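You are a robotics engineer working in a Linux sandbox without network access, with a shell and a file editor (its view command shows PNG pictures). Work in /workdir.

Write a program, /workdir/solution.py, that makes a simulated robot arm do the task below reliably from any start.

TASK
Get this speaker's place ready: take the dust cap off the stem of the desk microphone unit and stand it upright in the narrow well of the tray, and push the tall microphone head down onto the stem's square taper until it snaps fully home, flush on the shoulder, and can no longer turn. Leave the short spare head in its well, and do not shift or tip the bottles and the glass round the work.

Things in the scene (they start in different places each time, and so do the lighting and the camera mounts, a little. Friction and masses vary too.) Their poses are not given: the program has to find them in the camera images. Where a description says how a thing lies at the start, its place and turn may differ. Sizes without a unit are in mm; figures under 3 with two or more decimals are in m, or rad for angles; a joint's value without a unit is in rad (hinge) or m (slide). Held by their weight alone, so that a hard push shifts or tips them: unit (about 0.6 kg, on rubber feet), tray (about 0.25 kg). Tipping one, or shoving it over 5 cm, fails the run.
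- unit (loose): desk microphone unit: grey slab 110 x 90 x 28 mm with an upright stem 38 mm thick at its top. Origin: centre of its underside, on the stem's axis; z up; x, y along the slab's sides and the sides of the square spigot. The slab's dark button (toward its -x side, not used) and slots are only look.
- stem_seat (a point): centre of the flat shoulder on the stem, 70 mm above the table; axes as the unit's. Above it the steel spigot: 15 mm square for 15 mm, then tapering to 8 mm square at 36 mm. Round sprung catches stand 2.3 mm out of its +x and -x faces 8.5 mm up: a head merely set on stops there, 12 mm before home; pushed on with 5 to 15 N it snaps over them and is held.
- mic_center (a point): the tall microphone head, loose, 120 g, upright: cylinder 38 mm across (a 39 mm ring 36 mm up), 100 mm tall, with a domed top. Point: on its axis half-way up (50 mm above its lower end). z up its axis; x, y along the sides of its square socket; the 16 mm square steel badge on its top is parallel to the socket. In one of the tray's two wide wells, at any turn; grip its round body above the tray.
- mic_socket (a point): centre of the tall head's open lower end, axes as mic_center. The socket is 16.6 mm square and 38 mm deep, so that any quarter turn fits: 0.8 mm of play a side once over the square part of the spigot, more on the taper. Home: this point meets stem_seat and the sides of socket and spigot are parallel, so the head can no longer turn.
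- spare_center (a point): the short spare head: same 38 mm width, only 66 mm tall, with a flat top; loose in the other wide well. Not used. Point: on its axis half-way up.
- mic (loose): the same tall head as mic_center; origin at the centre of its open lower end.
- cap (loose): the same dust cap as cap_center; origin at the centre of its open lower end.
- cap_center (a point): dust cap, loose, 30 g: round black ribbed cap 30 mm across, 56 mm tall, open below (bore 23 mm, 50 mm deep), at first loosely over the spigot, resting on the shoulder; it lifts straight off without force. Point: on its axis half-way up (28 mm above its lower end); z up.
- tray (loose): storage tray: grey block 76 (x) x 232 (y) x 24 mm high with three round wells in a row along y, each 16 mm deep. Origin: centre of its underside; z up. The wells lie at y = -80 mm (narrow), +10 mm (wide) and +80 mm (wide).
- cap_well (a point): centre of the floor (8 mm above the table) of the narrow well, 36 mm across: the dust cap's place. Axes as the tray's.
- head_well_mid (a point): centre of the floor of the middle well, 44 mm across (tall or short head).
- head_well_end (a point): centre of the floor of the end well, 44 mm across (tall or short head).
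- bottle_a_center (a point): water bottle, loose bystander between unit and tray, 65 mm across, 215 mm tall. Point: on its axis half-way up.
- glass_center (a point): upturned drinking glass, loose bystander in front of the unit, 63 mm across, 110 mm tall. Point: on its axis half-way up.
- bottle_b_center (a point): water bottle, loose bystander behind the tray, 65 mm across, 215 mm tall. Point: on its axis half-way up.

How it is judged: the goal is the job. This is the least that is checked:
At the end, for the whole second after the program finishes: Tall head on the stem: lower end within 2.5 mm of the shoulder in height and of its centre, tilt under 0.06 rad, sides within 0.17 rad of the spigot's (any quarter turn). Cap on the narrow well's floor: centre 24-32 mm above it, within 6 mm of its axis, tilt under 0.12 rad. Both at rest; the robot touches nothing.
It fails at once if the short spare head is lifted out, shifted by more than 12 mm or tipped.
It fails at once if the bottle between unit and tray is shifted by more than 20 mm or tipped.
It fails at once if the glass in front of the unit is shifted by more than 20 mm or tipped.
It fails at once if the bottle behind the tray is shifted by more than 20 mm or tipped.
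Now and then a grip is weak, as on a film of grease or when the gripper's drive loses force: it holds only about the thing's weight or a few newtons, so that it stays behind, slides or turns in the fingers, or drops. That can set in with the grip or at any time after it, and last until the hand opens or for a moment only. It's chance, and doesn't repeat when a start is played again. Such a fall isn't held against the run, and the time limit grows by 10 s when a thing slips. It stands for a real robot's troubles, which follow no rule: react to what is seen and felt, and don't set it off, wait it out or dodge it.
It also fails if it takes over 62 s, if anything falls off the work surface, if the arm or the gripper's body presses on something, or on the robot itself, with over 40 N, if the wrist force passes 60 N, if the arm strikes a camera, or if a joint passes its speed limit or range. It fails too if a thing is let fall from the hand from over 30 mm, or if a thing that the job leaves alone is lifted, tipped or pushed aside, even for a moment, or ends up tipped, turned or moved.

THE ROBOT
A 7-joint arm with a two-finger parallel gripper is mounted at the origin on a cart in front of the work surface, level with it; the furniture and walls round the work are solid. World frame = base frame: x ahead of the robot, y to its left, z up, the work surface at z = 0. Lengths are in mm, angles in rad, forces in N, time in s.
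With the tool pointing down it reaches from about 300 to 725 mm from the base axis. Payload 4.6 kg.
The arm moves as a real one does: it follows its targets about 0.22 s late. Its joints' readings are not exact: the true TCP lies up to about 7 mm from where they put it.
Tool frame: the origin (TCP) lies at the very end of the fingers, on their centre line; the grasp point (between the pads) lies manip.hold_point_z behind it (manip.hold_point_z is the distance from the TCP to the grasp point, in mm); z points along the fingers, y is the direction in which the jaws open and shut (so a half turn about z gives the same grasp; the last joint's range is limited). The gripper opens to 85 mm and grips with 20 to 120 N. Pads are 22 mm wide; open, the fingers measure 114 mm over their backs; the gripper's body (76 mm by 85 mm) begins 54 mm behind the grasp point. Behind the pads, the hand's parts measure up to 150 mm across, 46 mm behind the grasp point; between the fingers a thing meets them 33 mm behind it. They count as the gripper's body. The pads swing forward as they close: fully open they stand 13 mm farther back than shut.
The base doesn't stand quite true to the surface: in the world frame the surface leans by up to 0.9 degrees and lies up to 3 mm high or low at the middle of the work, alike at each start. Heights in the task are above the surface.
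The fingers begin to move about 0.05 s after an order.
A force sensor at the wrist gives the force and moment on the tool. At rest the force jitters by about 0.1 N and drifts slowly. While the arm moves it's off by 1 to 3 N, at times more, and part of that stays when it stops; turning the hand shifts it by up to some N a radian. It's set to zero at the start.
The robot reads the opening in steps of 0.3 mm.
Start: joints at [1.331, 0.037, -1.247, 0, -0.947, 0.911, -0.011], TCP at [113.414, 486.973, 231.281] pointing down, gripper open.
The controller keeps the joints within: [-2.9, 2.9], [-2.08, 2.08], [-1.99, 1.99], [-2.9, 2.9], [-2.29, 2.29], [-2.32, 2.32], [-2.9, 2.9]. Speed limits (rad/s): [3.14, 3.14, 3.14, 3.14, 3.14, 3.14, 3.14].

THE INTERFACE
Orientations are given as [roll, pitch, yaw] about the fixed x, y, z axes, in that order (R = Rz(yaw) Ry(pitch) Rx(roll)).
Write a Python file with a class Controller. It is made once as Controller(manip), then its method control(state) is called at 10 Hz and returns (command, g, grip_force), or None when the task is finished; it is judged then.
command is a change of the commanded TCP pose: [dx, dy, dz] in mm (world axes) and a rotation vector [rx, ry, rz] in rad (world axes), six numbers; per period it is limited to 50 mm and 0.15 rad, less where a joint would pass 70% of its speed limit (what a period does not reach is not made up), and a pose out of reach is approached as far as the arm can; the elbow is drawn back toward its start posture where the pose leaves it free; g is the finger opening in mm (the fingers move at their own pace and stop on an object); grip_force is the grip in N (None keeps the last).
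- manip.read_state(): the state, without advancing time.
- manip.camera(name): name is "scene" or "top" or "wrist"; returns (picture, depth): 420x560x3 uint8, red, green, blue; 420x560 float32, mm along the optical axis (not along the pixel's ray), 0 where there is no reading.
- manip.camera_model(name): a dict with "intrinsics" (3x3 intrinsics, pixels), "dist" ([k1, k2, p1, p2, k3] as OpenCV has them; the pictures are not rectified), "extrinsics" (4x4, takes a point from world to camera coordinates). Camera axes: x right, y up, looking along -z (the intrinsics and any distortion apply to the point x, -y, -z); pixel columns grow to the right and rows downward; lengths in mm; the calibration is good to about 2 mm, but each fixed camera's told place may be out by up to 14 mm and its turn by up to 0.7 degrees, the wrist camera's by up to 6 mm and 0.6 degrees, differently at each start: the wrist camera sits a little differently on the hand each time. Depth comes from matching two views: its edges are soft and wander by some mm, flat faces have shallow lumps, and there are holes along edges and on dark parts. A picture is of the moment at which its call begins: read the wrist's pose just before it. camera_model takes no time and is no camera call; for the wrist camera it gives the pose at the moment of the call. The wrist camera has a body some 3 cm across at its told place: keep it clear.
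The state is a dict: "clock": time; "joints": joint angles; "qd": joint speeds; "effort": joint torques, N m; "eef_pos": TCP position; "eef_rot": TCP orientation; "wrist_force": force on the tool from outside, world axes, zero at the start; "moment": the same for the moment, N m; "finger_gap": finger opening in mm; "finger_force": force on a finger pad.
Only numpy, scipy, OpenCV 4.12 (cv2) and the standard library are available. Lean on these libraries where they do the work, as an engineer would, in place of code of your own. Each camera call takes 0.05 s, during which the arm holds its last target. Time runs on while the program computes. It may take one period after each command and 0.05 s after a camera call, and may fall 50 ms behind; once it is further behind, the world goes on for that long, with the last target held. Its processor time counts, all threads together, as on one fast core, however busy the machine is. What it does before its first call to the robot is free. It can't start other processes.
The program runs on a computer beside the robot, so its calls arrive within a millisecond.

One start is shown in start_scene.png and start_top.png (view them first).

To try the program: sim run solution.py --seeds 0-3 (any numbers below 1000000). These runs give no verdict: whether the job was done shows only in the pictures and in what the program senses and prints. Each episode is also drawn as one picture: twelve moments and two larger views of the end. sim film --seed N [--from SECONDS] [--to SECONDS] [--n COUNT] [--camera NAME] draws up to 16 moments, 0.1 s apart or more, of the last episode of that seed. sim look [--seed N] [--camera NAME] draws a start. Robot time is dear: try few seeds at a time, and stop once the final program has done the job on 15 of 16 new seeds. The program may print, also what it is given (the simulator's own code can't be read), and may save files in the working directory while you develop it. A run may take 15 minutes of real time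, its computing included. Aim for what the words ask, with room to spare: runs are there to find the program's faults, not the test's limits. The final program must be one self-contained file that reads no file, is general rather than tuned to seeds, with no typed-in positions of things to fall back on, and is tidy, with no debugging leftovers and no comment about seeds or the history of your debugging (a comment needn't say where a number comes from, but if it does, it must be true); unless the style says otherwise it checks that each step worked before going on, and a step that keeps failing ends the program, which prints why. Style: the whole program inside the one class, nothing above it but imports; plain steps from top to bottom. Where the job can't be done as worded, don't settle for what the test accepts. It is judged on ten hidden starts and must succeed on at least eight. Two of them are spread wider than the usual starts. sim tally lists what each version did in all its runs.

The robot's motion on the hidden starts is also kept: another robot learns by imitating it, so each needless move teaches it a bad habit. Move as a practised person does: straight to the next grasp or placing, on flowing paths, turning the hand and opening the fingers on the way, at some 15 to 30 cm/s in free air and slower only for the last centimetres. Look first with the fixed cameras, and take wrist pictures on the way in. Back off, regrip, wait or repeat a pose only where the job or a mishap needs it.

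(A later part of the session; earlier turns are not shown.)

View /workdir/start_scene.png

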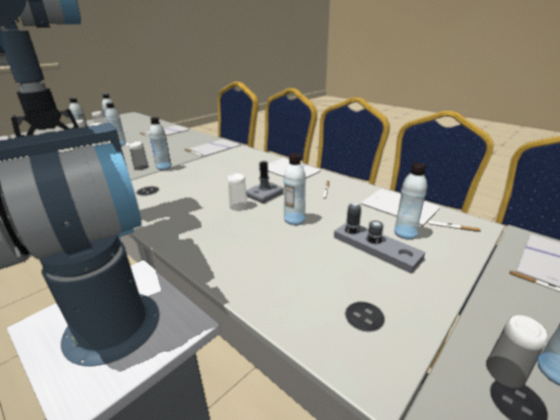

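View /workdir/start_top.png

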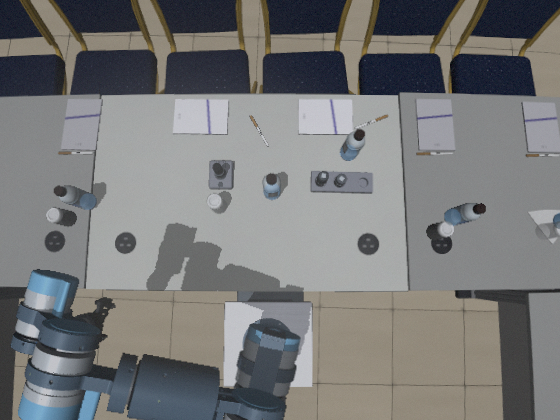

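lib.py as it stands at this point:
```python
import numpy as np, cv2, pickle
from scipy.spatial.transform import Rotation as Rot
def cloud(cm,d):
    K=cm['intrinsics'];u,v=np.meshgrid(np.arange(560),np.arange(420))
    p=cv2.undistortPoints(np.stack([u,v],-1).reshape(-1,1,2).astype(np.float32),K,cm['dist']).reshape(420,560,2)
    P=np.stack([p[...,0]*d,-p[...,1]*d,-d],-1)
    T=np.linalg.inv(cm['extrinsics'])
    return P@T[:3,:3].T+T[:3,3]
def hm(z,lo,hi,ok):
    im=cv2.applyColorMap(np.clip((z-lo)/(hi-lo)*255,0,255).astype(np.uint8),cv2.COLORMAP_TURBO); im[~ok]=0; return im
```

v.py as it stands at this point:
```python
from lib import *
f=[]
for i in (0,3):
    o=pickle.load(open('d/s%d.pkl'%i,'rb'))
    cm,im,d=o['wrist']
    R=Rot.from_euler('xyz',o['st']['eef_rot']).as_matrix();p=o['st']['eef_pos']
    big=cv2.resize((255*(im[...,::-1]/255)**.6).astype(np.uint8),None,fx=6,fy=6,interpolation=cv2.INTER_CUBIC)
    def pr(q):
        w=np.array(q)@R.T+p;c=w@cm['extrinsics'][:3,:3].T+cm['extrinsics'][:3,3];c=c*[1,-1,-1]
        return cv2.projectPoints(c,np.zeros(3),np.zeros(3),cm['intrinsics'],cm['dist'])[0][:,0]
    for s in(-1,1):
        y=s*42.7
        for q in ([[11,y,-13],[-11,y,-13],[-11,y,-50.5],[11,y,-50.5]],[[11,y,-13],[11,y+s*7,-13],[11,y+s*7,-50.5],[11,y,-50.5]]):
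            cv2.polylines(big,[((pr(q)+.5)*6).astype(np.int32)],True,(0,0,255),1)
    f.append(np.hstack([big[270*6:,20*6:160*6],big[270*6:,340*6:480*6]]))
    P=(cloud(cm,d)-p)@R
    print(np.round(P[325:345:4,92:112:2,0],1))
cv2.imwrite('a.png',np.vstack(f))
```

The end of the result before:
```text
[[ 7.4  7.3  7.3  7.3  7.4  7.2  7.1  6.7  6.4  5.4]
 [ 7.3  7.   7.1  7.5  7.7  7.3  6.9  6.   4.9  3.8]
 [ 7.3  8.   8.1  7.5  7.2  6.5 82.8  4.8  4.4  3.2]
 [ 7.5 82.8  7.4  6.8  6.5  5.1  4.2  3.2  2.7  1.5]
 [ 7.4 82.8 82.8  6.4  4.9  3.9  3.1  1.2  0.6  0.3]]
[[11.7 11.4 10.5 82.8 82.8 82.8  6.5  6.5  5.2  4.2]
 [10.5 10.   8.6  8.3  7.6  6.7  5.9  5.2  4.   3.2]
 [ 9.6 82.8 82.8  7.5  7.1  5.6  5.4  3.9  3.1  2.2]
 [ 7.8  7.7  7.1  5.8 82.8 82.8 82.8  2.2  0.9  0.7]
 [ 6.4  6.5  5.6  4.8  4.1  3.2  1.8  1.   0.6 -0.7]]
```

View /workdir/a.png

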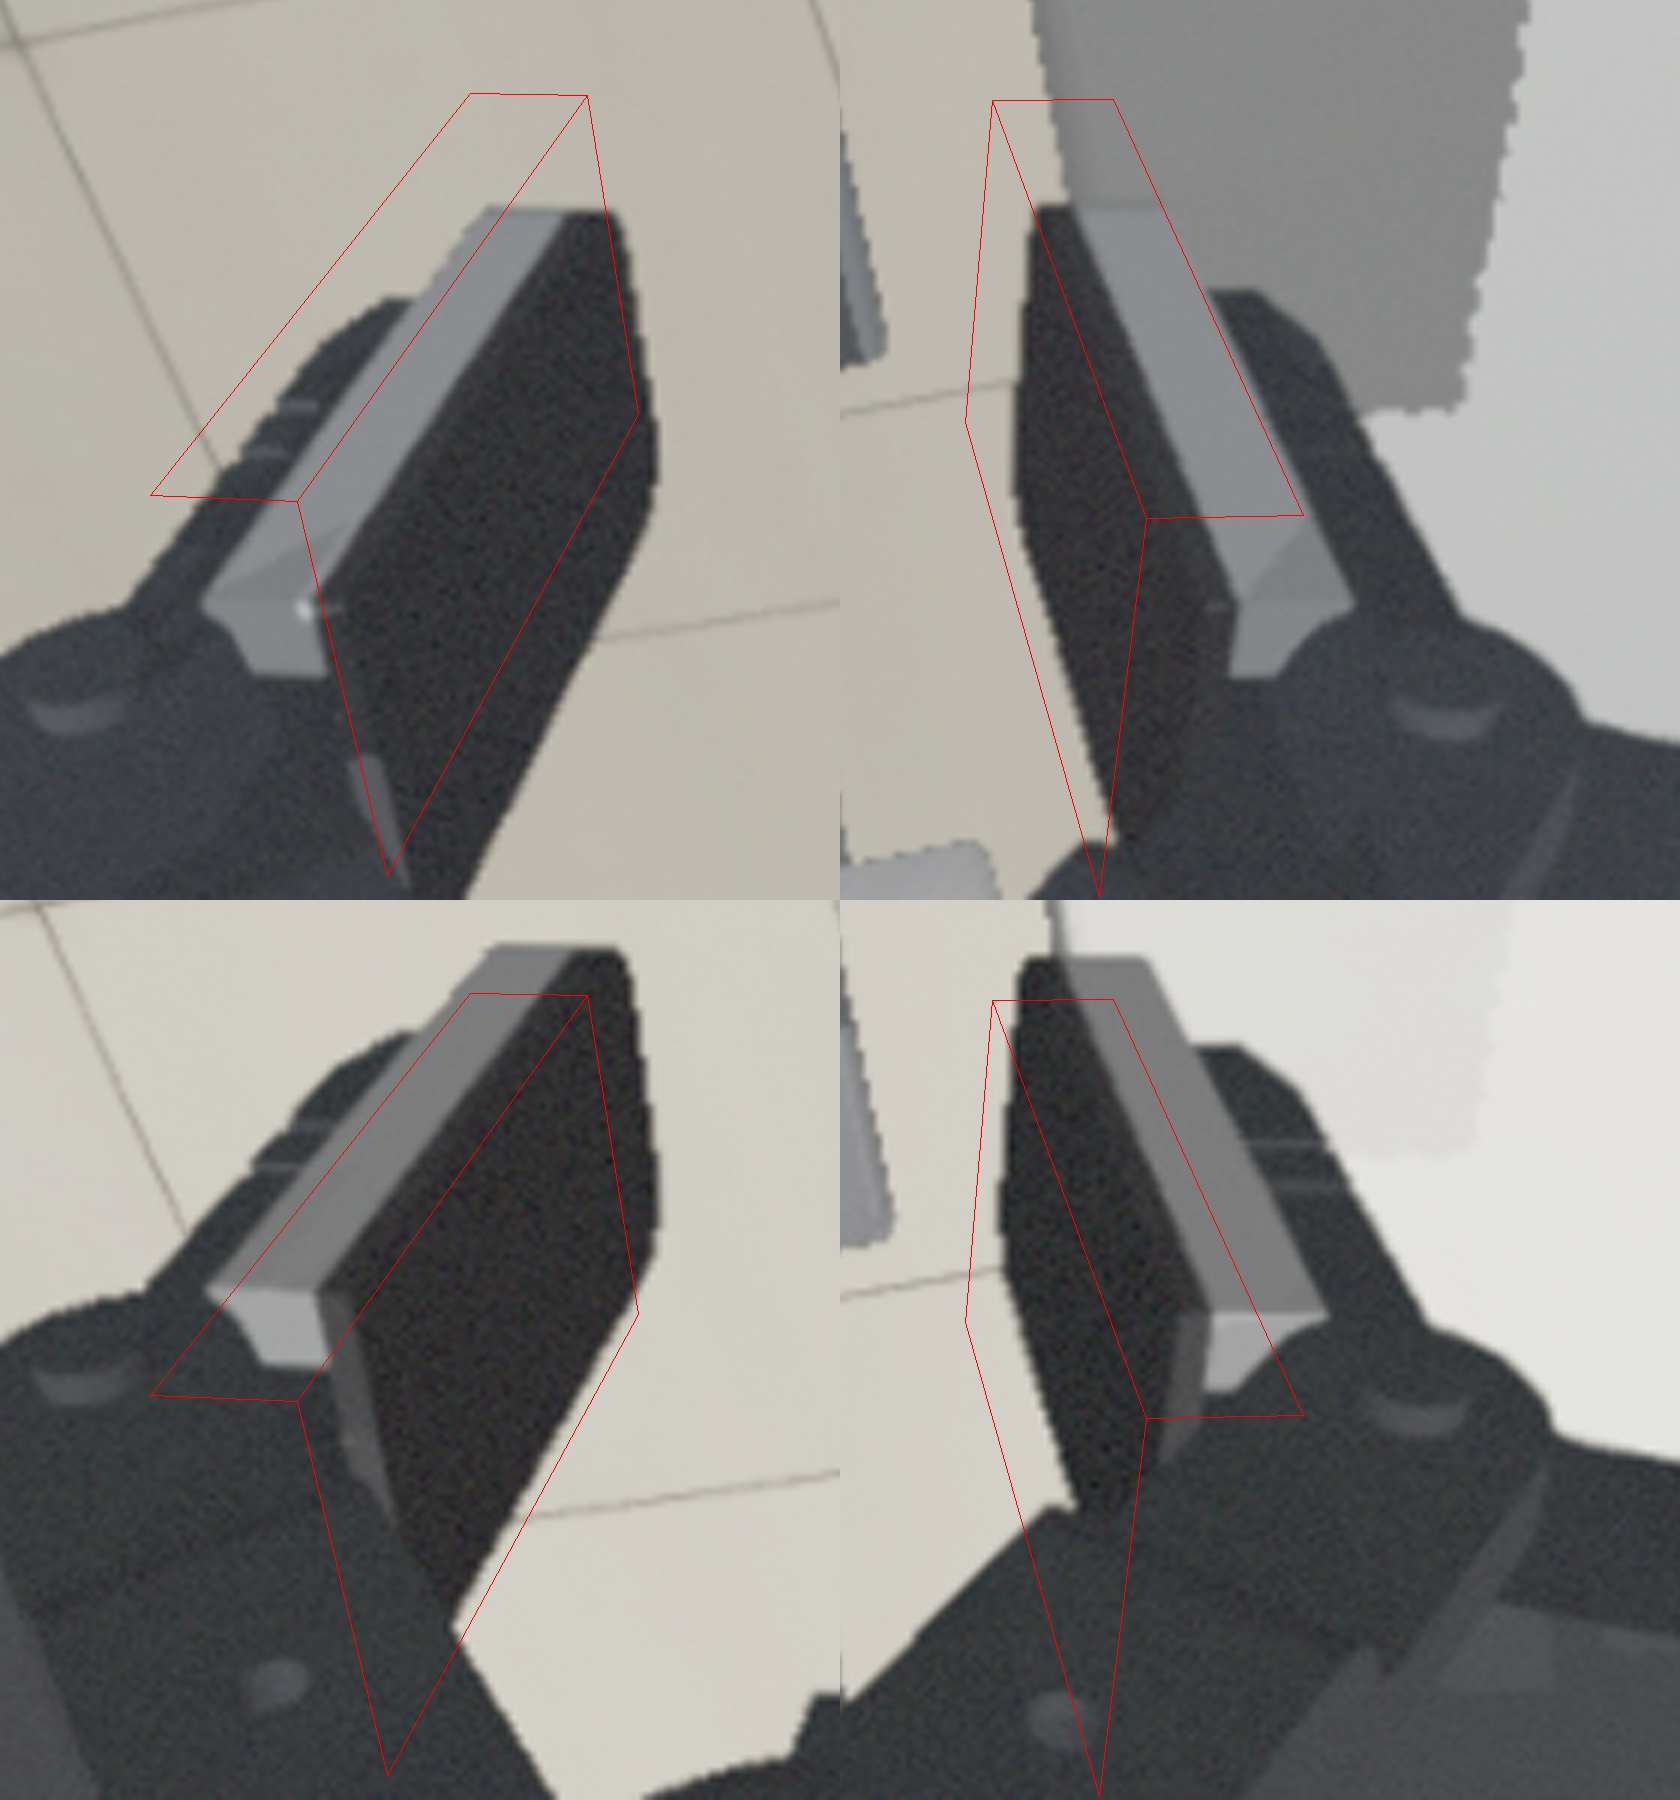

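```bash
cd /workdir; cat > cal.py <<'E'
from lib import *
from scipy.optimize import least_squares
from scipy.ndimage import map_coordinates, gaussian_filter1d
import time
def proj(cm,T,q):  # T: camera pose in frame
    c=(q-T[:3,3])@T[:3,:3]; x=c[:,0]/-c[:,2]; y=c[:,1]/c[:,2]; k=1+cm['dist'][0]*(x*x+y*y);K=cm['intrinsics']
    return np.stack([K[0,0]*x*k+K[0,2],K[1,1]*y*k+K[1,2]],1)
def model(g,th=2.5,tw=7.5,xh=11,zt=-13,dg=0,xb=11):
    P=[];N=[];I=[]
    g=g+dg
    for s in(-1,1):
        for k,(a,b,n,m) in enumerate([((-8,g,zt),(8,g,zt),(0,-1,0),14),((-xb,g,-17),(-xb,g,-42),(0,-1,0),14),((xh,g+th,-17),(xh,g+th,-47),(0,1,0),14),((xh,g+tw,-28),(xh,g+tw,-47),(0,-1,0),8),((xh,g+.6,zt),(xh,g+th-.7,zt),(0,0,1),3)]):
            P.append(np.linspace(a,b,m)*[1,s,1]);d=np.subtract(b,a);N.append(np.tile(np.r_[d/np.linalg.norm(d)*[1,s,1],np.array(n)*[1,s,1]],(m,1)));I+=[k]*m
    return np.vstack(P),np.vstack(N),np.array(I)
def normals(cm,T,P,N):
    u=proj(cm,T,P);t=proj(cm,T,P+.1*N[:,:3])-u;n=np.c_[-t[:,1],t[:,0]];n/=np.linalg.norm(n,axis=1)[:,None]
    return u,n*np.sign(np.sum(n*(proj(cm,T,P+.1*N[:,3:])-u),1))[:,None]
def mv(T,x):
    T=T.copy();R=Rot.from_rotvec(x[3:]*.01).as_matrix();T[:3,3]+=x[:3];T[:3,:3]=R@T[:3,:3];return T
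def edges(g,u,n,r):
    s=np.arange(-r-1,r+1.01,.25);q=u[:,None]+s[None,:,None]*n[:,None]
    v=map_coordinates(g,[q[...,1],q[...,0]],order=1);dv=gaussian_filter1d(v,2.5,axis=1,order=1)*4
    k=dv[:,4:-4].argmax(1)+4;i=np.arange(len(u));a,b,c=dv[i,k-1],dv[i,k],dv[i,k+1]
    return u+n*(s[k]+.25*np.clip(.5*(a-c)/np.minimum(a-2*b+c,-1e-9),-1,1))[:,None],b
D=[]
for i in range(10):
    o=pickle.load(open('d/s%d.pkl'%i,'rb'));cm,im,d=o['wrist']
    H=np.eye(4);H[:3,:3]=Rot.from_euler('xyz',o['st']['eef_rot']).as_matrix();H[:3,3]=o['st']['eef_pos']
    T=np.linalg.inv(cm['extrinsics']@H);g=im.mean(2).astype(np.float32)
    P,N,I=model(42.7)
    t=time.time()
    gb=cv2.GaussianBlur(np.log(g+20),(0,0),1.5);gy,gx=np.gradient(gb)
    best=(-1,)
    for dz in(-6,-3,0,3,6):
        T1=T.copy();T1[:3,3]+=dz*T[:3,2]
        u,n=normals(cm,T1,P,N);sh=np.mgrid[-36:37:1.5,-36:37:1.5].reshape(2,-1).T
        q=np.rint(u[None]+sh[:,None]).astype(int);a=np.clip(q[...,1],0,419);b=q[...,0]
        sc=np.clip(gx[a,b]*n[:,0]+gy[a,b]*n[:,1],-.1,.1).sum(1);k=sc.argmax()
        if sc[k]>best[0]:best=(sc[k],u+sh[k],n)
    _,u,n=best;x=np.zeros(6)
    for r in(4,2.5,2):
        e,w=edges(g,u,n,r)
        f=lambda x:np.r_[np.sum((proj(cm,mv(T,x),P)-e)*n,1)/.4,x[:3]/4,x[3:]/.4]
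        x=least_squares(f,x,loss='soft_l1').x;u,n=normals(cm,mv(T,x),P,N)
    r=f(x)[:-6]*.4
    print(i,x.round(2),[round(r[I==k].mean(),2) for k in range(5)],r.std().round(2),round(time.time()-t,3))
    D.append((cm,T,e,n,x,d))
def F(z):
    P=model(42.7,th=z[0],tw=z[1],xh=z[2],xb=z[2],zt=z[3],dg=z[4])[0];out=[]
    for j,(cm,T,e,n,_,_) in enumerate(D):
        x=z[5+6*j:11+6*j];out+=[np.sum((proj(cm,mv(T,x),P)-e)*n,1)/.3,x[:3]/3,x[3:]/.5]
    return np.concatenate(out)
s=least_squares(F,np.r_[2.5,7.5,11,-13,0,np.concatenate([d[4] for d in D])],loss='soft_l1');print(s.x[:5],s.x[5:].reshape(-1,6).round(2),s.fun.std()*.3)
for j,(cm,T,e,n,_,d) in enumerate(D):
    T1=mv(T,s.x[5+6*j:11+6*j]);C=cloud(dict(cm,extrinsics=np.linalg.inv(T1)),d);out=[]
    for sg in(-1,1):
      for Q,ax in((np.linspace([11,sg*47.7,-22],[11,sg*47.7,-45],20),0),(np.linspace([0,sg*42.7,-22],[0,sg*42.7,-42],20),1)):
        q=np.rint(proj(cm,T1,Q)).astype(int);ok=d[q[:,1],q[:,0]]>0;zz=-((Q-T1[:3,3])@T1[:3,:3])[:,2];out.append(np.median((d[q[:,1],q[:,0]]-zz)[ok]))
    print(np.round(out,1))
E
python3 cal.py
```

```text
0 [ 4.33 -2.4   2.38 -0.21  0.57  0.11] [np.float64(-0.17), np.float64(1.94), np.float64(0.46), np.float64(0.19), np.float64(1.1)] 0.86 0.096
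1 [ 3.92  4.46  1.85  0.6   0.24 -0.08] [np.float64(-0.09), np.float64(1.75), np.float64(0.42), np.float64(0.13), np.float64(1.06)] 0.85 0.081
2 [ 5.94 -0.2   0.05  1.14  0.4  -0.63] [np.float64(-0.15), np.float64(1.92), np.float64(0.49), np.float64(0.19), np.float64(0.86)] 0.84 0.06
3 [-2.5  -1.42 -2.06  0.66  0.2  -0.7 ] [np.float64(-0.09), np.float64(1.63), np.float64(0.43), np.float64(0.2), np.float64(0.9)] 0.85 0.073
4 [ 0.52 -0.57  2.83  0.17  0.74 -0.33] [np.float64(-0.15), np.float64(1.85), np.float64(0.46), np.float64(0.17), np.float64(1.24)] 0.86 0.059
5 [ 0.6  -0.06 -4.15  0.23  0.33 -0.01] [np.float64(-0.09), np.float64(1.62), np.float64(0.36), np.float64(0.11), np.float64(0.83)] 0.84 0.074
6 [ 0.93 -1.97  4.62  0.23  0.77 -0.1 ] [np.float64(-0.12), np.float64(1.94), np.float64(0.46), np.float64(0.17), np.float64(1.18)] 0.86 0.077
7 [ 1.28  2.3   1.82  0.79  0.65 -0.06] [np.float64(-0.11), np.float64(1.82), np.float64(0.47), np.float64(0.18), np.float64(1.19)] 0.87 0.068
8 [ 1.88 -2.27  2.35  0.66  0.01 -0.46] [np.float64(-0.13), np.float64(1.83), np.float64(0.33), np.float64(0.09), np.float64(1.13)] 0.88 0.056
9 [ 2.69  3.31  2.18  1.54  0.44 -0.53] [np.float64(-0.11), np.float64(1.88), np.float64(0.49), np.float64(0.15), np.float64(0.97)] 0.85 0.069
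[ 2.65961811  8.08175966 10.52961477 -6.82662249  1.75525811] [[ 6.84 -0.77  3.08  0.1   0.87  0.87]
 [ 5.87  6.87  2.46  1.07  0.84  1.03]
 [ 8.69  1.54  0.81  1.47  0.51  0.11]
 [-0.28  0.38 -1.45  1.07  0.47  0.12]
 [ 2.57  1.41  3.4   0.61  1.28  0.59]
 [ 2.92  1.91 -3.61  0.67  0.58  0.87]
 [ 3.12 -0.19  5.31  0.61  1.24  0.74]
 [ 2.9   4.78  2.2   1.32  1.47  1.13]
 [ 4.24 -0.45  3.1   1.05  0.33  0.44]
 [ 4.98  5.3   2.9   1.92  0.8   0.29]] 0.43652315463386865
[-7.7 -2.5 -7.4  2.7]
[-7.3 -2.7 -6.   8.3]
[-8.1 -2.8 -6.5  4.5]
[-6.3 -1.1 -5.7  5.6]
[-6.5 -1.9 -5.9  4. ]
[-7.  -2.1 -6.2  3.8]
[-7.1 -2.2 -6.6  2.8]
[-7.  -2.  -5.8  5.1]
[-7.1 -1.9 -6.5  2.8]
[-6.9 -2.7 -5.9  6.9]
```

```bash
cd /workdir; python3 - <<'E'
s=open('cal.py').read()
s=s[:s.index('def F(z)')]+'''
def model2(z):
    P,N,I=model(42.7);sg=np.sign(P[:,1])
    for k in range(4):P[I==k,1]+=sg[I==k]*z[k]
    P[I==4,2]+=z[4];P[:,1]+=sg*z[5]*(P[:,2]+30)/30
    return P,I
def F(z):
    P,I=model2(z);out=[]
    for j,(cm,T,e,n,_,_) in enumerate(D):
        x=z[6+6*j:12+6*j];out+=[np.sum((proj(cm,mv(T,x),P)-e)*n,1)/.3,x[:3]/3,x[3:]/.3]
    return np.concatenate(out)
s=least_squares(F,np.r_[np.zeros(6),np.concatenate([d[4] for d in D])],loss='soft_l1');X=s.x[6:].reshape(-1,6);print(s.x[:6],X.round(2),X.mean(0),s.fun.std()*.3)
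print((s.fun.reshape(10,-1).mean(0)*.3).round(2))
for j,(cm,T,e,n,_,d) in enumerate(D):
    T1=mv(T,X[j]);out=[]
    for sg in(-1,1):
      for Q,ax in((np.linspace([11,sg*47.7,-22],[11,sg*47.7,-45],20),0),(np.linspace([0,sg*42.7,-22],[0,sg*42.7,-42],20),1)):
        q=np.rint(proj(cm,T1,Q)).astype(int);ok=d[q[:,1],q[:,0]]>0;zz=-((Q-T1[:3,3])@T1[:3,:3])[:,2];out.append(np.median((d[q[:,1],q[:,0]]-zz)[ok]))
    print(np.round(out,1))
'''
open('cal.py','w').write(s)
E
python3 cal.py | tail -n +11
```

```text
[ 0.7286556   0.64189815 -0.22017923 -0.00842141 -3.51204961  0.02709202] [[ 4.47 -2.61  0.12 -0.67  0.26  0.38]
 [ 3.65  3.95 -0.81 -0.18  0.28  0.27]
 [ 6.05 -0.66 -2.38  0.54  0.14 -0.43]
 [-2.48 -1.62 -4.47  0.2   0.01 -0.36]
 [ 0.61 -0.64  0.58 -0.27  0.46  0.07]
 [ 0.55 -0.26 -6.64 -0.25  0.18  0.37]
 [ 1.09 -2.08  2.44 -0.2   0.44  0.23]
 [ 0.97  2.15 -0.75  0.2   0.69  0.43]
 [ 1.95 -2.34  0.1   0.22 -0.26 -0.04]
 [ 2.74  2.55 -0.37  0.71  0.25 -0.4 ]] [ 1.95891871 -0.15632329 -1.21742634  0.02932312  0.24555286  0.05150379] 0.35466117337662956
[ 1.    0.5   0.16 -0.19 -0.08 -0.07 -0.16 -0.   -0.12 -0.05 -0.05 -0.16
 -0.01 -0.1   0.01 -0.01 -0.06 -0.01  0.    0.03  0.03  0.04  0.02  0.03
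 -0.02  0.02 -0.03  0.06  0.01  0.03  0.03  0.01  0.03  0.02 -0.03  0.04
  0.08  0.02 -0.02  0.03  0.01 -0.01  0.03  0.05  0.07  0.01 -0.03 -0.02
 -0.01  0.04  0.13 -0.03 -0.04  0.79  0.37  0.14 -0.04 -0.03 -0.05 -0.01
 -0.04 -0.1  -0.24 -0.   -0.13 -0.07 -0.21  0.09  0.04  0.09  0.1   0.05
  0.05  0.05  0.04  0.06  0.   -0.19 -0.61 -1.33 -1.16  0.1   0.09  0.06
  0.08 -0.    0.05  0.01 -0.04 -0.03 -0.04 -0.07 -0.12 -0.16 -0.09 -0.06
 -0.01 -0.07  0.    0.02  0.03 -0.02 -0.04 -0.   -0.03 -0.04  0.2  -0.02
 -0.12  0.03  0.25  0.05]
[-2.5 -1.3 -2.5  0.7]
[-2.4 -1.  -2.6  1.5]
[-2.7 -0.8 -2.4 -0.3]
[-1.5  0.6 -1.2  1.4]
[-1.9  0.7 -1.6  0.5]
[-1.2 -0.5 -1.8  0.5]
[-2.5 -0.9 -2.3  0.1]
[-1.4 -0.2 -2.   0.9]
[-2.1 -0.7 -2.3  0.3]
[-1.9 -0.5 -1.8  0.9]
```

```bash
cd /workdir; python3 - <<'E'
s=open('cal.py').read()
s=s.replace("((-8,g,zt),(8,g,zt)","((-5,g,zt),(7,g,zt)").replace("((xh,g+th,-17),(xh,g+th,-47)","((xh,g+th,-20),(xh,g+th,-45)").replace("((xh,g+tw,-28),(xh,g+tw,-47)","((xh,g+tw,-28),(xh,g+tw,-45)")
s=s.replace("(-xb,g,-17)","(-xb,g,-20)").replace("((xh,g+.6,zt),(xh,g+th-.7,zt)","((xh,g+.3,zt-2),(xh,g+1.1,zt-2)").replace("th=2.5,tw=7.5","th=1.6,tw=6.8")
s=s.replace("for k in range(4):P[I==k,1]+=sg[I==k]*z[k]","for k in (2,3):P[I==k,1]+=sg[I==k]*z[k]\n    P[I==0,2]+=z[0];P[I>0,0]+=np.sign(P[I>0,0])*z[1]").replace(";P[:,1]+=sg*z[5]*(P[:,2]+30)/30","")
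open('cal.py','w').write(s)
E
python3 cal.py | sed 's/np.float64//g'
```

```text
0 [ 3.23 -3.04  2.33 -0.66  0.42  0.1 ] [(-0.2), (0.61), (0.02), (-0.17), (1.48)] 0.51 0.124
1 [ 2.69  3.15  1.5  -0.18  0.32 -0.31] [(-0.21), (0.38), (-0.06), (-0.19), (1.26)] 0.52 0.094
2 [ 4.8  -0.97 -0.02  0.62  0.27 -0.65] [(-0.2), (0.62), (0.04), (-0.14), (1.22)] 0.44 0.082
3 [-3.64 -2.16 -2.19  0.19  0.2  -0.72] [(-0.18), (0.56), (0.0), (-0.17), (1.22)] 0.46 0.101
4 [-0.36 -1.13  2.85 -0.24  0.43 -0.28] [(-0.2), (0.54), (0.01), (-0.14), (1.71)] 0.56 0.093
5 [-0.59 -0.72 -4.26 -0.21  0.33  0.04] [(-0.21), (0.42), (-0.08), (-0.21), (1.08)] 0.46 0.079
6 [ 0.09 -2.57  4.72 -0.22  0.42 -0.06] [(-0.2), (0.59), (0.01), (-0.18), (1.64)] 0.51 0.086
7 [-0.01  1.52  1.59  0.19  0.71  0.04] [(-0.2), (0.61), (-0.01), (-0.18), (1.51)] 0.53 0.084
8 [ 0.75 -2.84  2.27  0.19 -0.11 -0.34] [(-0.19), (0.46), (-0.09), (-0.31), (1.58)] 0.53 0.078
9 [ 1.74  1.64  1.84  0.63  0.34 -1.01] [(-0.2), (0.52), (0.0), (-0.15), (1.23)] 0.49 0.066
[-1.25552035 -0.08650473 -0.15787724 -0.24499755 -2.99943876  6.73756633] [[ 3.09 -2.98  1.03 -0.78  0.16  0.32]
 [ 2.38  3.52  0.17 -0.26  0.11  0.22]
 [ 4.73 -0.94 -1.28  0.52 -0.07 -0.46]
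 [-3.8  -1.87 -3.5   0.18 -0.04 -0.36]
 [-0.66 -0.96  1.52 -0.32  0.31  0.03]
 [-0.75 -0.44 -5.57 -0.25  0.07  0.44]
 [-0.1  -2.46  3.42 -0.3   0.21  0.16]
 [-0.24  1.89  0.37  0.17  0.46  0.49]
 [ 0.65 -2.57  1.06  0.18 -0.4  -0.01]
 [ 1.56  2.    0.59  0.59  0.03 -0.53]] [ 0.68615021 -0.48087135 -0.21763913 -0.02692997  0.08441675  0.0303907 ] 0.24982770527931664
[-0.08  0.08  0.07  0.   -0.03  0.09 -0.01 -0.08  0.08  0.01 -0.06  0.04
  0.01  0.03 -0.02 -0.02  0.01  0.06 -0.07  0.02  0.03 -0.    0.   -0.02
 -0.03 -0.08 -0.03  0.04  0.07  0.05  0.01  0.01  0.03  0.02  0.02 -0.
  0.01  0.07 -0.01  0.    0.04 -0.06  0.05 -0.02  0.03  0.07  0.04  0.01
  0.06  0.01 -0.02 -0.02 -0.03 -0.02  0.07  0.03  0.06  0.08  0.02 -0.02
 -0.13 -0.04  0.1  -0.08 -0.05 -0.04 -0.15  0.08  0.08  0.11  0.06 -0.07
 -0.01  0.04  0.05  0.04  0.04  0.07 -0.13 -0.43 -0.97  0.04  0.05  0.01
  0.07 -0.03  0.03 -0.03 -0.01 -0.06 -0.05 -0.08 -0.09 -0.03 -0.05 -0.05
 -0.06 -0.01 -0.05 -0.01 -0.01  0.01 -0.07  0.01  0.01  0.01  0.07 -0.05
 -0.02 -0.03  0.08  0.03]
[ 0.2 -0.3 -0.1 -0.2]
[ 0.3 -0.1  0.  -0. ]
[-0.  -0.8 -0.2 -1.9]
[1.8 1.  1.4 0.8]
[0.3 0.9 0.6 0.1]
[ 0.8 -0.4  1.  -0.6]
[ 0.6 -0.7  0.6 -0.8]
[ 0.6  0.5  0.4 -1.1]
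[0.6 0.1 0.5 0.1]
[0.4 0.4 0.3 0.3]
```

```bash
cd /workdir; cat > core.py <<'E'
import cv2
import numpy as np
from scipy.interpolate import BSpline
from scipy.ndimage import gaussian_filter1d, map_coordinates
from scipy.optimize import least_squares
from scipy.spatial.transform import Rotation
import pickle, os, time


class Controller:
    def __init__(self, manip):
        cv2.setNumThreads(1)
        self.manip = manip
        self.rays = {}
        self.opening, self.force = 85.0, 20.0
        self.steps = self.job()
        self.log=[];self.pics=[]

    def control(self, state):
        self.state = state
        r = next(self.steps, None)
        self.log.append((state,self.target.copy()))
        if r is None: pickle.dump((self.log,self.pics),open('d/h%d.pkl'%len([f for f in os.listdir('d') if f[0]=='h']),'wb'))
        return r

    def job(self):
        st=self.state
        self.target=np.r_[st['eef_pos'],st['eef_rot'][2]]
        for c in('top','wrist'):self.pics.append((c,self.manip.read_state(),self.manip.camera_model(c))+tuple(self.manip.camera(c)))
        s=self.survey(*self.pics[0][2:]);print(s)
        for xy,z,yaw in((s['unit'][:2],150,1.3),(s['well'],110,1.57),(s['head'],125,1.57)):
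            b=s['bottles'];k=np.argmin([np.linalg.norm(q-xy) for q in b]);d=xy-b[k]
            yaw=np.arctan2(d[1],d[0])
            if yaw<-2:yaw+=2*np.pi
            if np.linalg.norm(d)<120: z=170
            a=self.target.copy();g=np.r_[xy,z,yaw]
            C=np.array([a,np.r_[a[:2],300,a[3]],np.r_[(a[:2]+xy)/2*1.15,300,(a[3]+yaw)/2],np.r_[xy,320,yaw],np.r_[xy,240,yaw],g])
            sp=BSpline(np.r_[0,0,0,np.linspace(0,1,4),1,1,1],C,3)
            t0=self.manip.read_state()['clock'];T=5
            while True:
                t=(self.manip.read_state()['clock']-t0+.1)/T
                u=np.clip(t,0,1);p=sp(u*u*(3-2*u));d=p-self.target;self.target=p
                yield np.r_[d[:3],0,0,d[3]],self.opening,20
                if t>.5 and len(self.log)%2: self.pics.append(('wrist',self.manip.read_state(),self.manip.camera_model('wrist'))+tuple(self.manip.camera('wrist')))
                if t>1.2:break
            self.opening=55

    def survey(self, model, image, depth):
        u, v = np.meshgrid(np.arange(560.0), np.arange(420.0))
        r = cv2.undistortPoints(np.dstack([u, v]).reshape(-1, 1, 2), model["intrinsics"], model["dist"]).reshape(420, 560, 2)
        T=np.linalg.inv(model['extrinsics'])
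        P=np.dstack([r[...,0]*depth,-r[...,1]*depth,-depth])@T[:3,:3].T+T[:3,3]
        xy=P[...,:2]
        work=(depth>0)&(P[...,0]>220)&(np.hypot(P[...,0],P[...,1])<900)&(abs(P[...,1])<520)&(P[...,2]>-50)
        Q=P[work][::5];A=np.c_[Q[:,:2],np.ones(len(Q))];pl=np.array([0,0,np.median(Q[:,2])])
        for tol in(20,10,6):
            k=abs(Q[:,2]-A@pl)<tol;pl=np.linalg.lstsq(A[k],Q[k,2],rcond=None)[0]
        h=np.where(work,P[...,2]-xy@pl[:2]-pl[2],0)
        def blobs(mask,n):
            m,lab=cv2.connectedComponents(cv2.morphologyEx(mask.astype(np.uint8),cv2.MORPH_CLOSE,np.ones((3,3),np.uint8)))
            return [b for b in ((lab==i)&mask for i in range(1,m)) if b.sum()>=n]
        def top(b,band):
            return np.median(xy[b&(h>np.percentile(h[b],95)-band)],0)
        bottles=[top(b,25) for b in blobs((h>150)&(h<260),60)]
        for b in bottles:h[np.linalg.norm(xy-b,axis=2)<42]=0
        posts=[]
        for b in blobs(h>55,30):
            c=top(b,14);ring=work&(abs(np.linalg.norm(xy-c,axis=2)-30)<5)
            posts.append((c,np.percentile(h[b],90),(b&(h>np.percentile(h[b],90)-20)).sum()))
        print([(p[0].round(),round(p[1]),int(p[2])) for p in posts],np.round(bottles))
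        glass=max(posts,key=lambda p:p[2]);h[np.linalg.norm(xy-glass[0],axis=2)<42]=0
        posts=[p for p in posts if p is not glass]
        out=dict(bottles=bottles)
        for b in blobs(h>13,300):
            c,sz,a=cv2.minAreaRect(xy[b&(h<36)].astype(np.float32));print('  ',np.round(c),np.round(sz),round(a),b.sum())
            on=sorted([p for p in posts if np.linalg.norm(p[0]-c)<max(sz)/2],key=lambda p:-p[1])
            if max(sz)>180:
                a=np.radians(a+(90 if sz[1]>sz[0] else 0));e=np.array([np.cos(a),np.sin(a)]);e*=np.sign(e@(on[0][0]+on[1][0]-2*np.array(c)))
                out['well']=c-80*e;out['head']=on[0][0]
            elif on: out['unit']=np.array(c)
        return out
E
cat > v.py <<'E'
from core import *
for i in range(10):
    o=pickle.load(open('d/s%d.pkl'%i,'rb'));t=time.time();Controller(None).survey(*o['top']);print(time.time()-t)
E
python3 v.py
```

```text
[(array([547., -60.]), 108, 64), (array([539.,  10.]), 75, 81), (array([502., 189.]), 125, 52), (array([409., 260.]), 111, 187), (array([244., 448.]), 645, 1052)] [[671. -34.]
 [433.  56.]]
   [552. -73.] [ 89. 235.] 9 1243
   [505. 190.] [ 98. 116.] 61 730
   [413. 272.] [74. 83.] 0 352
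0.3206822872161865
[(array([515., -87.]), 124, 40), (array([517., 292.]), 108, 76), (array([513., 224.]), 76, 86), (array([ 416., -133.]), 110, 176), (array([232., 456.]), 642, 635)] [[643. 203.]
 [476.  35.]]
   [519. -85.] [113.  92.] 30 661
   [513. 220.] [246.  84.] 85 1268
   [ 421. -140.] [70. 83.] 44 309
0.20927071571350098
[(array([565., -73.]), 109, 63), (array([ 541., -140.]), 75, 77), (array([485., 273.]), 128, 39), (array([385., 311.]), 110, 184), (array([242., 448.]), 647, 880)] [[ 640. -211.]
 [ 526.   40.]]
   [ 542. -149.] [240.  83.] 70 1147
   [486. 275.] [102. 116.] 64 693
   [389. 325.] [93. 70.] 79 358
0.2221066951751709
[(array([621., 260.]), 74, 78), (array([601., 192.]), 104, 68), (array([ 397., -231.]), 128, 48), (array([ 291., -220.]), 111, 168), (array([241., 445.]), 642, 802)] [[709. 158.]
 [481.   6.]]
   [596. 185.] [240.  87.] 68 1150
   [ 398. -235.] [ 94. 115.] 72 656
0.23131561279296875
[(array([ 446., -172.]), 125, 41), (array([440., 292.]), 77, 78), (array([419., 223.]), 107, 74), (array([ 335., -181.]), 109, 210), (array([238., 437.]), 643, 778)] [[565.   9.]
 [538. 174.]]
   [ 446. -173.] [117.  93.] 6 696
   [420. 221.] [239.  83.] 73 1194
   [ 334. -191.] [71. 82.] 18 301
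0.2474348545074463
[(array([530., -69.]), 105, 62), (array([ 515., -134.]), 77, 89), (array([483., 230.]), 125, 49), (array([383., 279.]), 109, 210), (array([236., 448.]), 642, 727)] [[ 625. -174.]
 [ 560.   60.]]
   [ 513. -147.] [235.  85.] 75 1212
   [486. 232.] [101. 115.] 65 707
   [386. 294.] [93. 66.] 66 358
0.2659883499145508
[(array([ 541., -145.]), 105, 63), (array([ 534., -217.]), 76, 65), (array([407., 259.]), 125, 54), (array([297., 255.]), 110, 165), (array([235., 442.]), 641, 614)] [[ 652. -233.]
 [ 352.  127.]]
   [ 535. -230.] [238.  85.] 82 1148
   [410. 261.] [ 94. 114.] 83 683
   [298. 267.] [62. 87.] 2 324
0.21608829498291016
[(array([ 500., -263.]), 126, 40), (array([478., 135.]), 111, 61), (array([460., 203.]), 76, 84), (array([ 386., -233.]), 110, 168), (array([236., 443.]), 645, 727)] [[600. 157.]
 [444. -92.]]
   [ 504. -266.] [ 95. 109.] 77 655
   [483. 127.] [ 84. 238.] 14 1277
   [ 394. -245.] [70. 82.] 1 331
0.2412092685699463
[(array([590., 261.]), 75, 72), (array([564., 330.]), 108, 59), (array([ 558., -122.]), 124, 56), (array([ 454., -140.]), 107, 150), (array([246., 449.]), 640, 1044)] [[707. 281.]
 [600.  90.]]
   [600. 244.] [ 89. 269.] 18 1201
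   [ 523. -135.] [193.  89.] 14 913
0.24962806701660156
[(array([552., -66.]), 76, 85), (array([ 545., -136.]), 107, 61), (array([389., 310.]), 126, 54), (array([277., 271.]), 112, 202), (array([239., 440.]), 646, 834)] [[ 666. -152.]
 [ 462.   12.]]
   [ 546. -150.] [241.  85.] 84 1195
   [390. 314.] [113.  95.] 15 700
   [277. 285.] [82. 73.] 80 355
0.21754193305969238
```

```bash
cd /workdir; sed -i 's/^        glass=max(posts,key=lambda p:p\[2\]);h\[np.linalg.norm(xy-glass\[0\],axis=2)<42\]=0/        posts=[p for p in posts if p[1]<200];glass=max(posts,key=lambda p:p[2]);h[np.linalg.norm(xy-glass[0],axis=2)<50]=0/' core.py; sim run core.py --seeds 0; cat > v.py <<'E'
from lib import *
log,pics=pickle.load(open('d/h0.pkl','rb'))
np.set_printoptions(precision=1,suppress=True,linewidth=200)
for st,t in log[:56]:print(round(st['clock'],3),st['eef_pos'],t[:3],round(st['eef_rot'][2]-t[3],3),st['wrist_force'],st['finger_gap'])
print(len(pics))
ims=[p[3][...,::-1] for p in pics[2:]]
k=np.linspace(0,len(ims)-1,12).astype(int);print(k+2)
cv2.imwrite('a.png',np.vstack([np.hstack([ims[j] for j in k[i:i+3]]) for i in range(0,12,3)]))
E
python3 v.py
```

View /workdir/a.png

```text
seed 0: stopped at 11.36 s: the force at the wrist passed 60 N (11.36 s, 0.12 s of it while the program computed)
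  peaks (forces smoothed over 0.04 s; joint_speed as a share of its limit): {'wrist_N': 60.09, 'joint_speed': 0.67}
  printed:
    [(array([547., -60.]), 107, 66), (array([539.,   7.]), 75, 96), (array([503., 190.]), 123, 52), (array([408., 261.]), 109, 179), (array([243., 449.]), 645, 1045)] [[669. -37.]
     [430.  53.]]
       [551. -71.] [ 90. 237.] 9 1274
       [504. 192.] [ 97. 113.] 63 713
       [0. 0.] [0. 0.] 0 1380
    {'bottles': [array([669.48798652, -36.77848214]), array([430.45772269,  53.11663274])], 'well': array([ 563.36444351, -150.1811901 ]), 'head': array([547.01901655, -60.24487178]), 'unit': array([503.69219971, 191.95544434])}
seed 0 drawn, picture: /workdir/pics/film_11_0.png
1 run
Traceback (most recent call last):
  File "/workdir/v.py", line 2, in <module>
    log,pics=pickle.load(open('d/h0.pkl','rb'))
                         ~~~~^^^^^^^^^^^^^^^^^
FileNotFoundError: [Errno 2] No such file or directory: 'd/h0.pkl'
```

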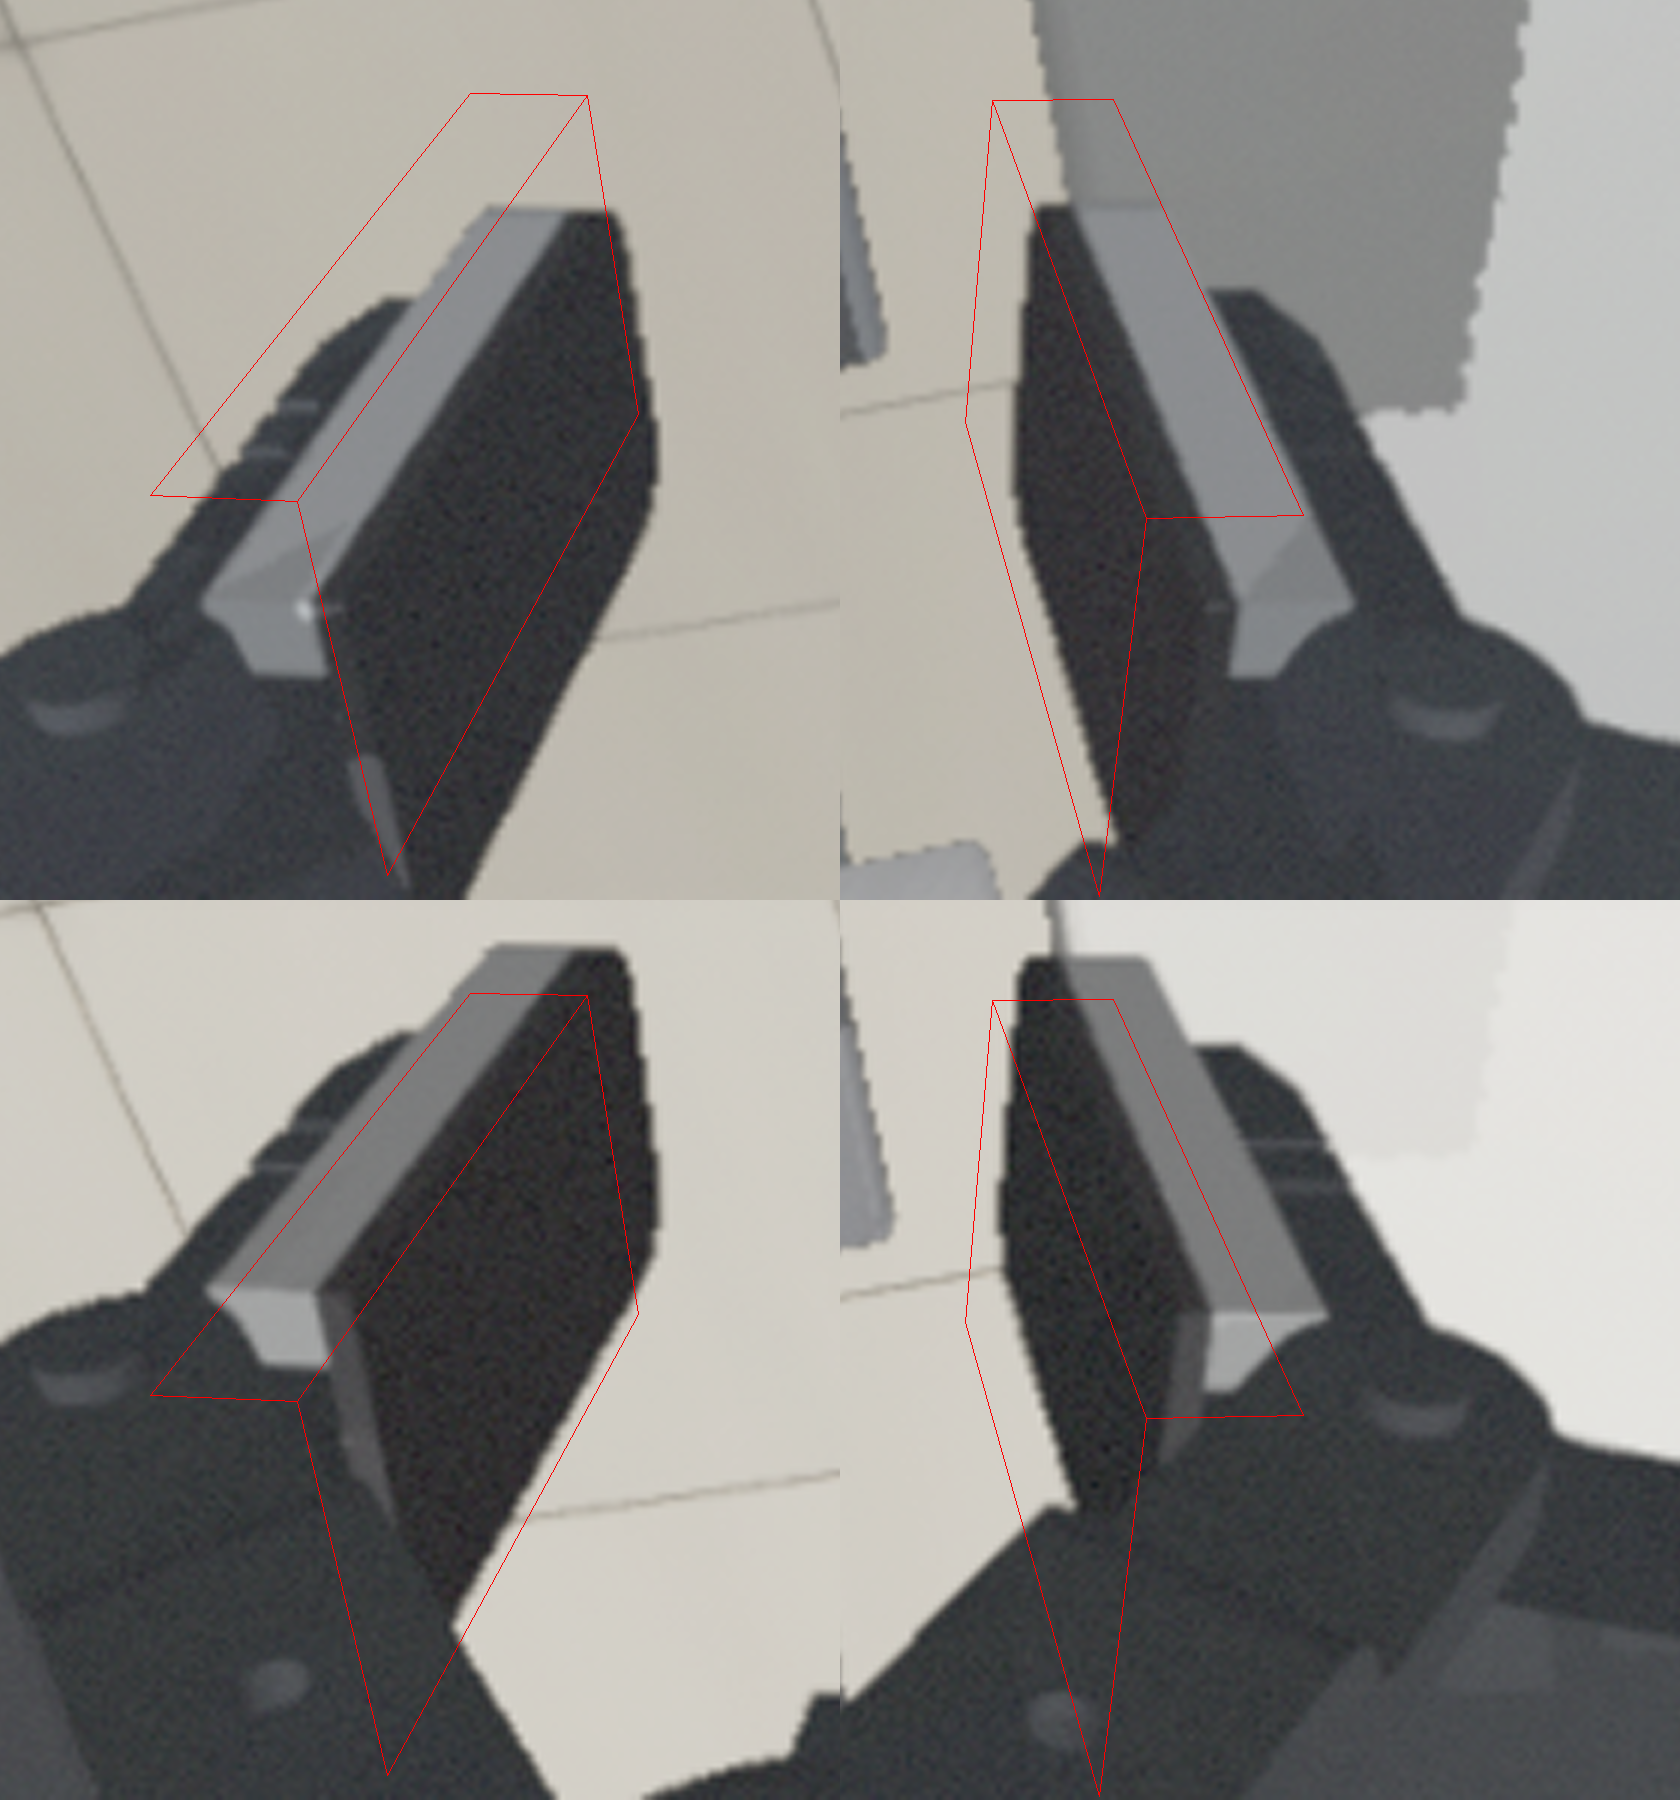

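View /workdir/pics/film_11_0.png

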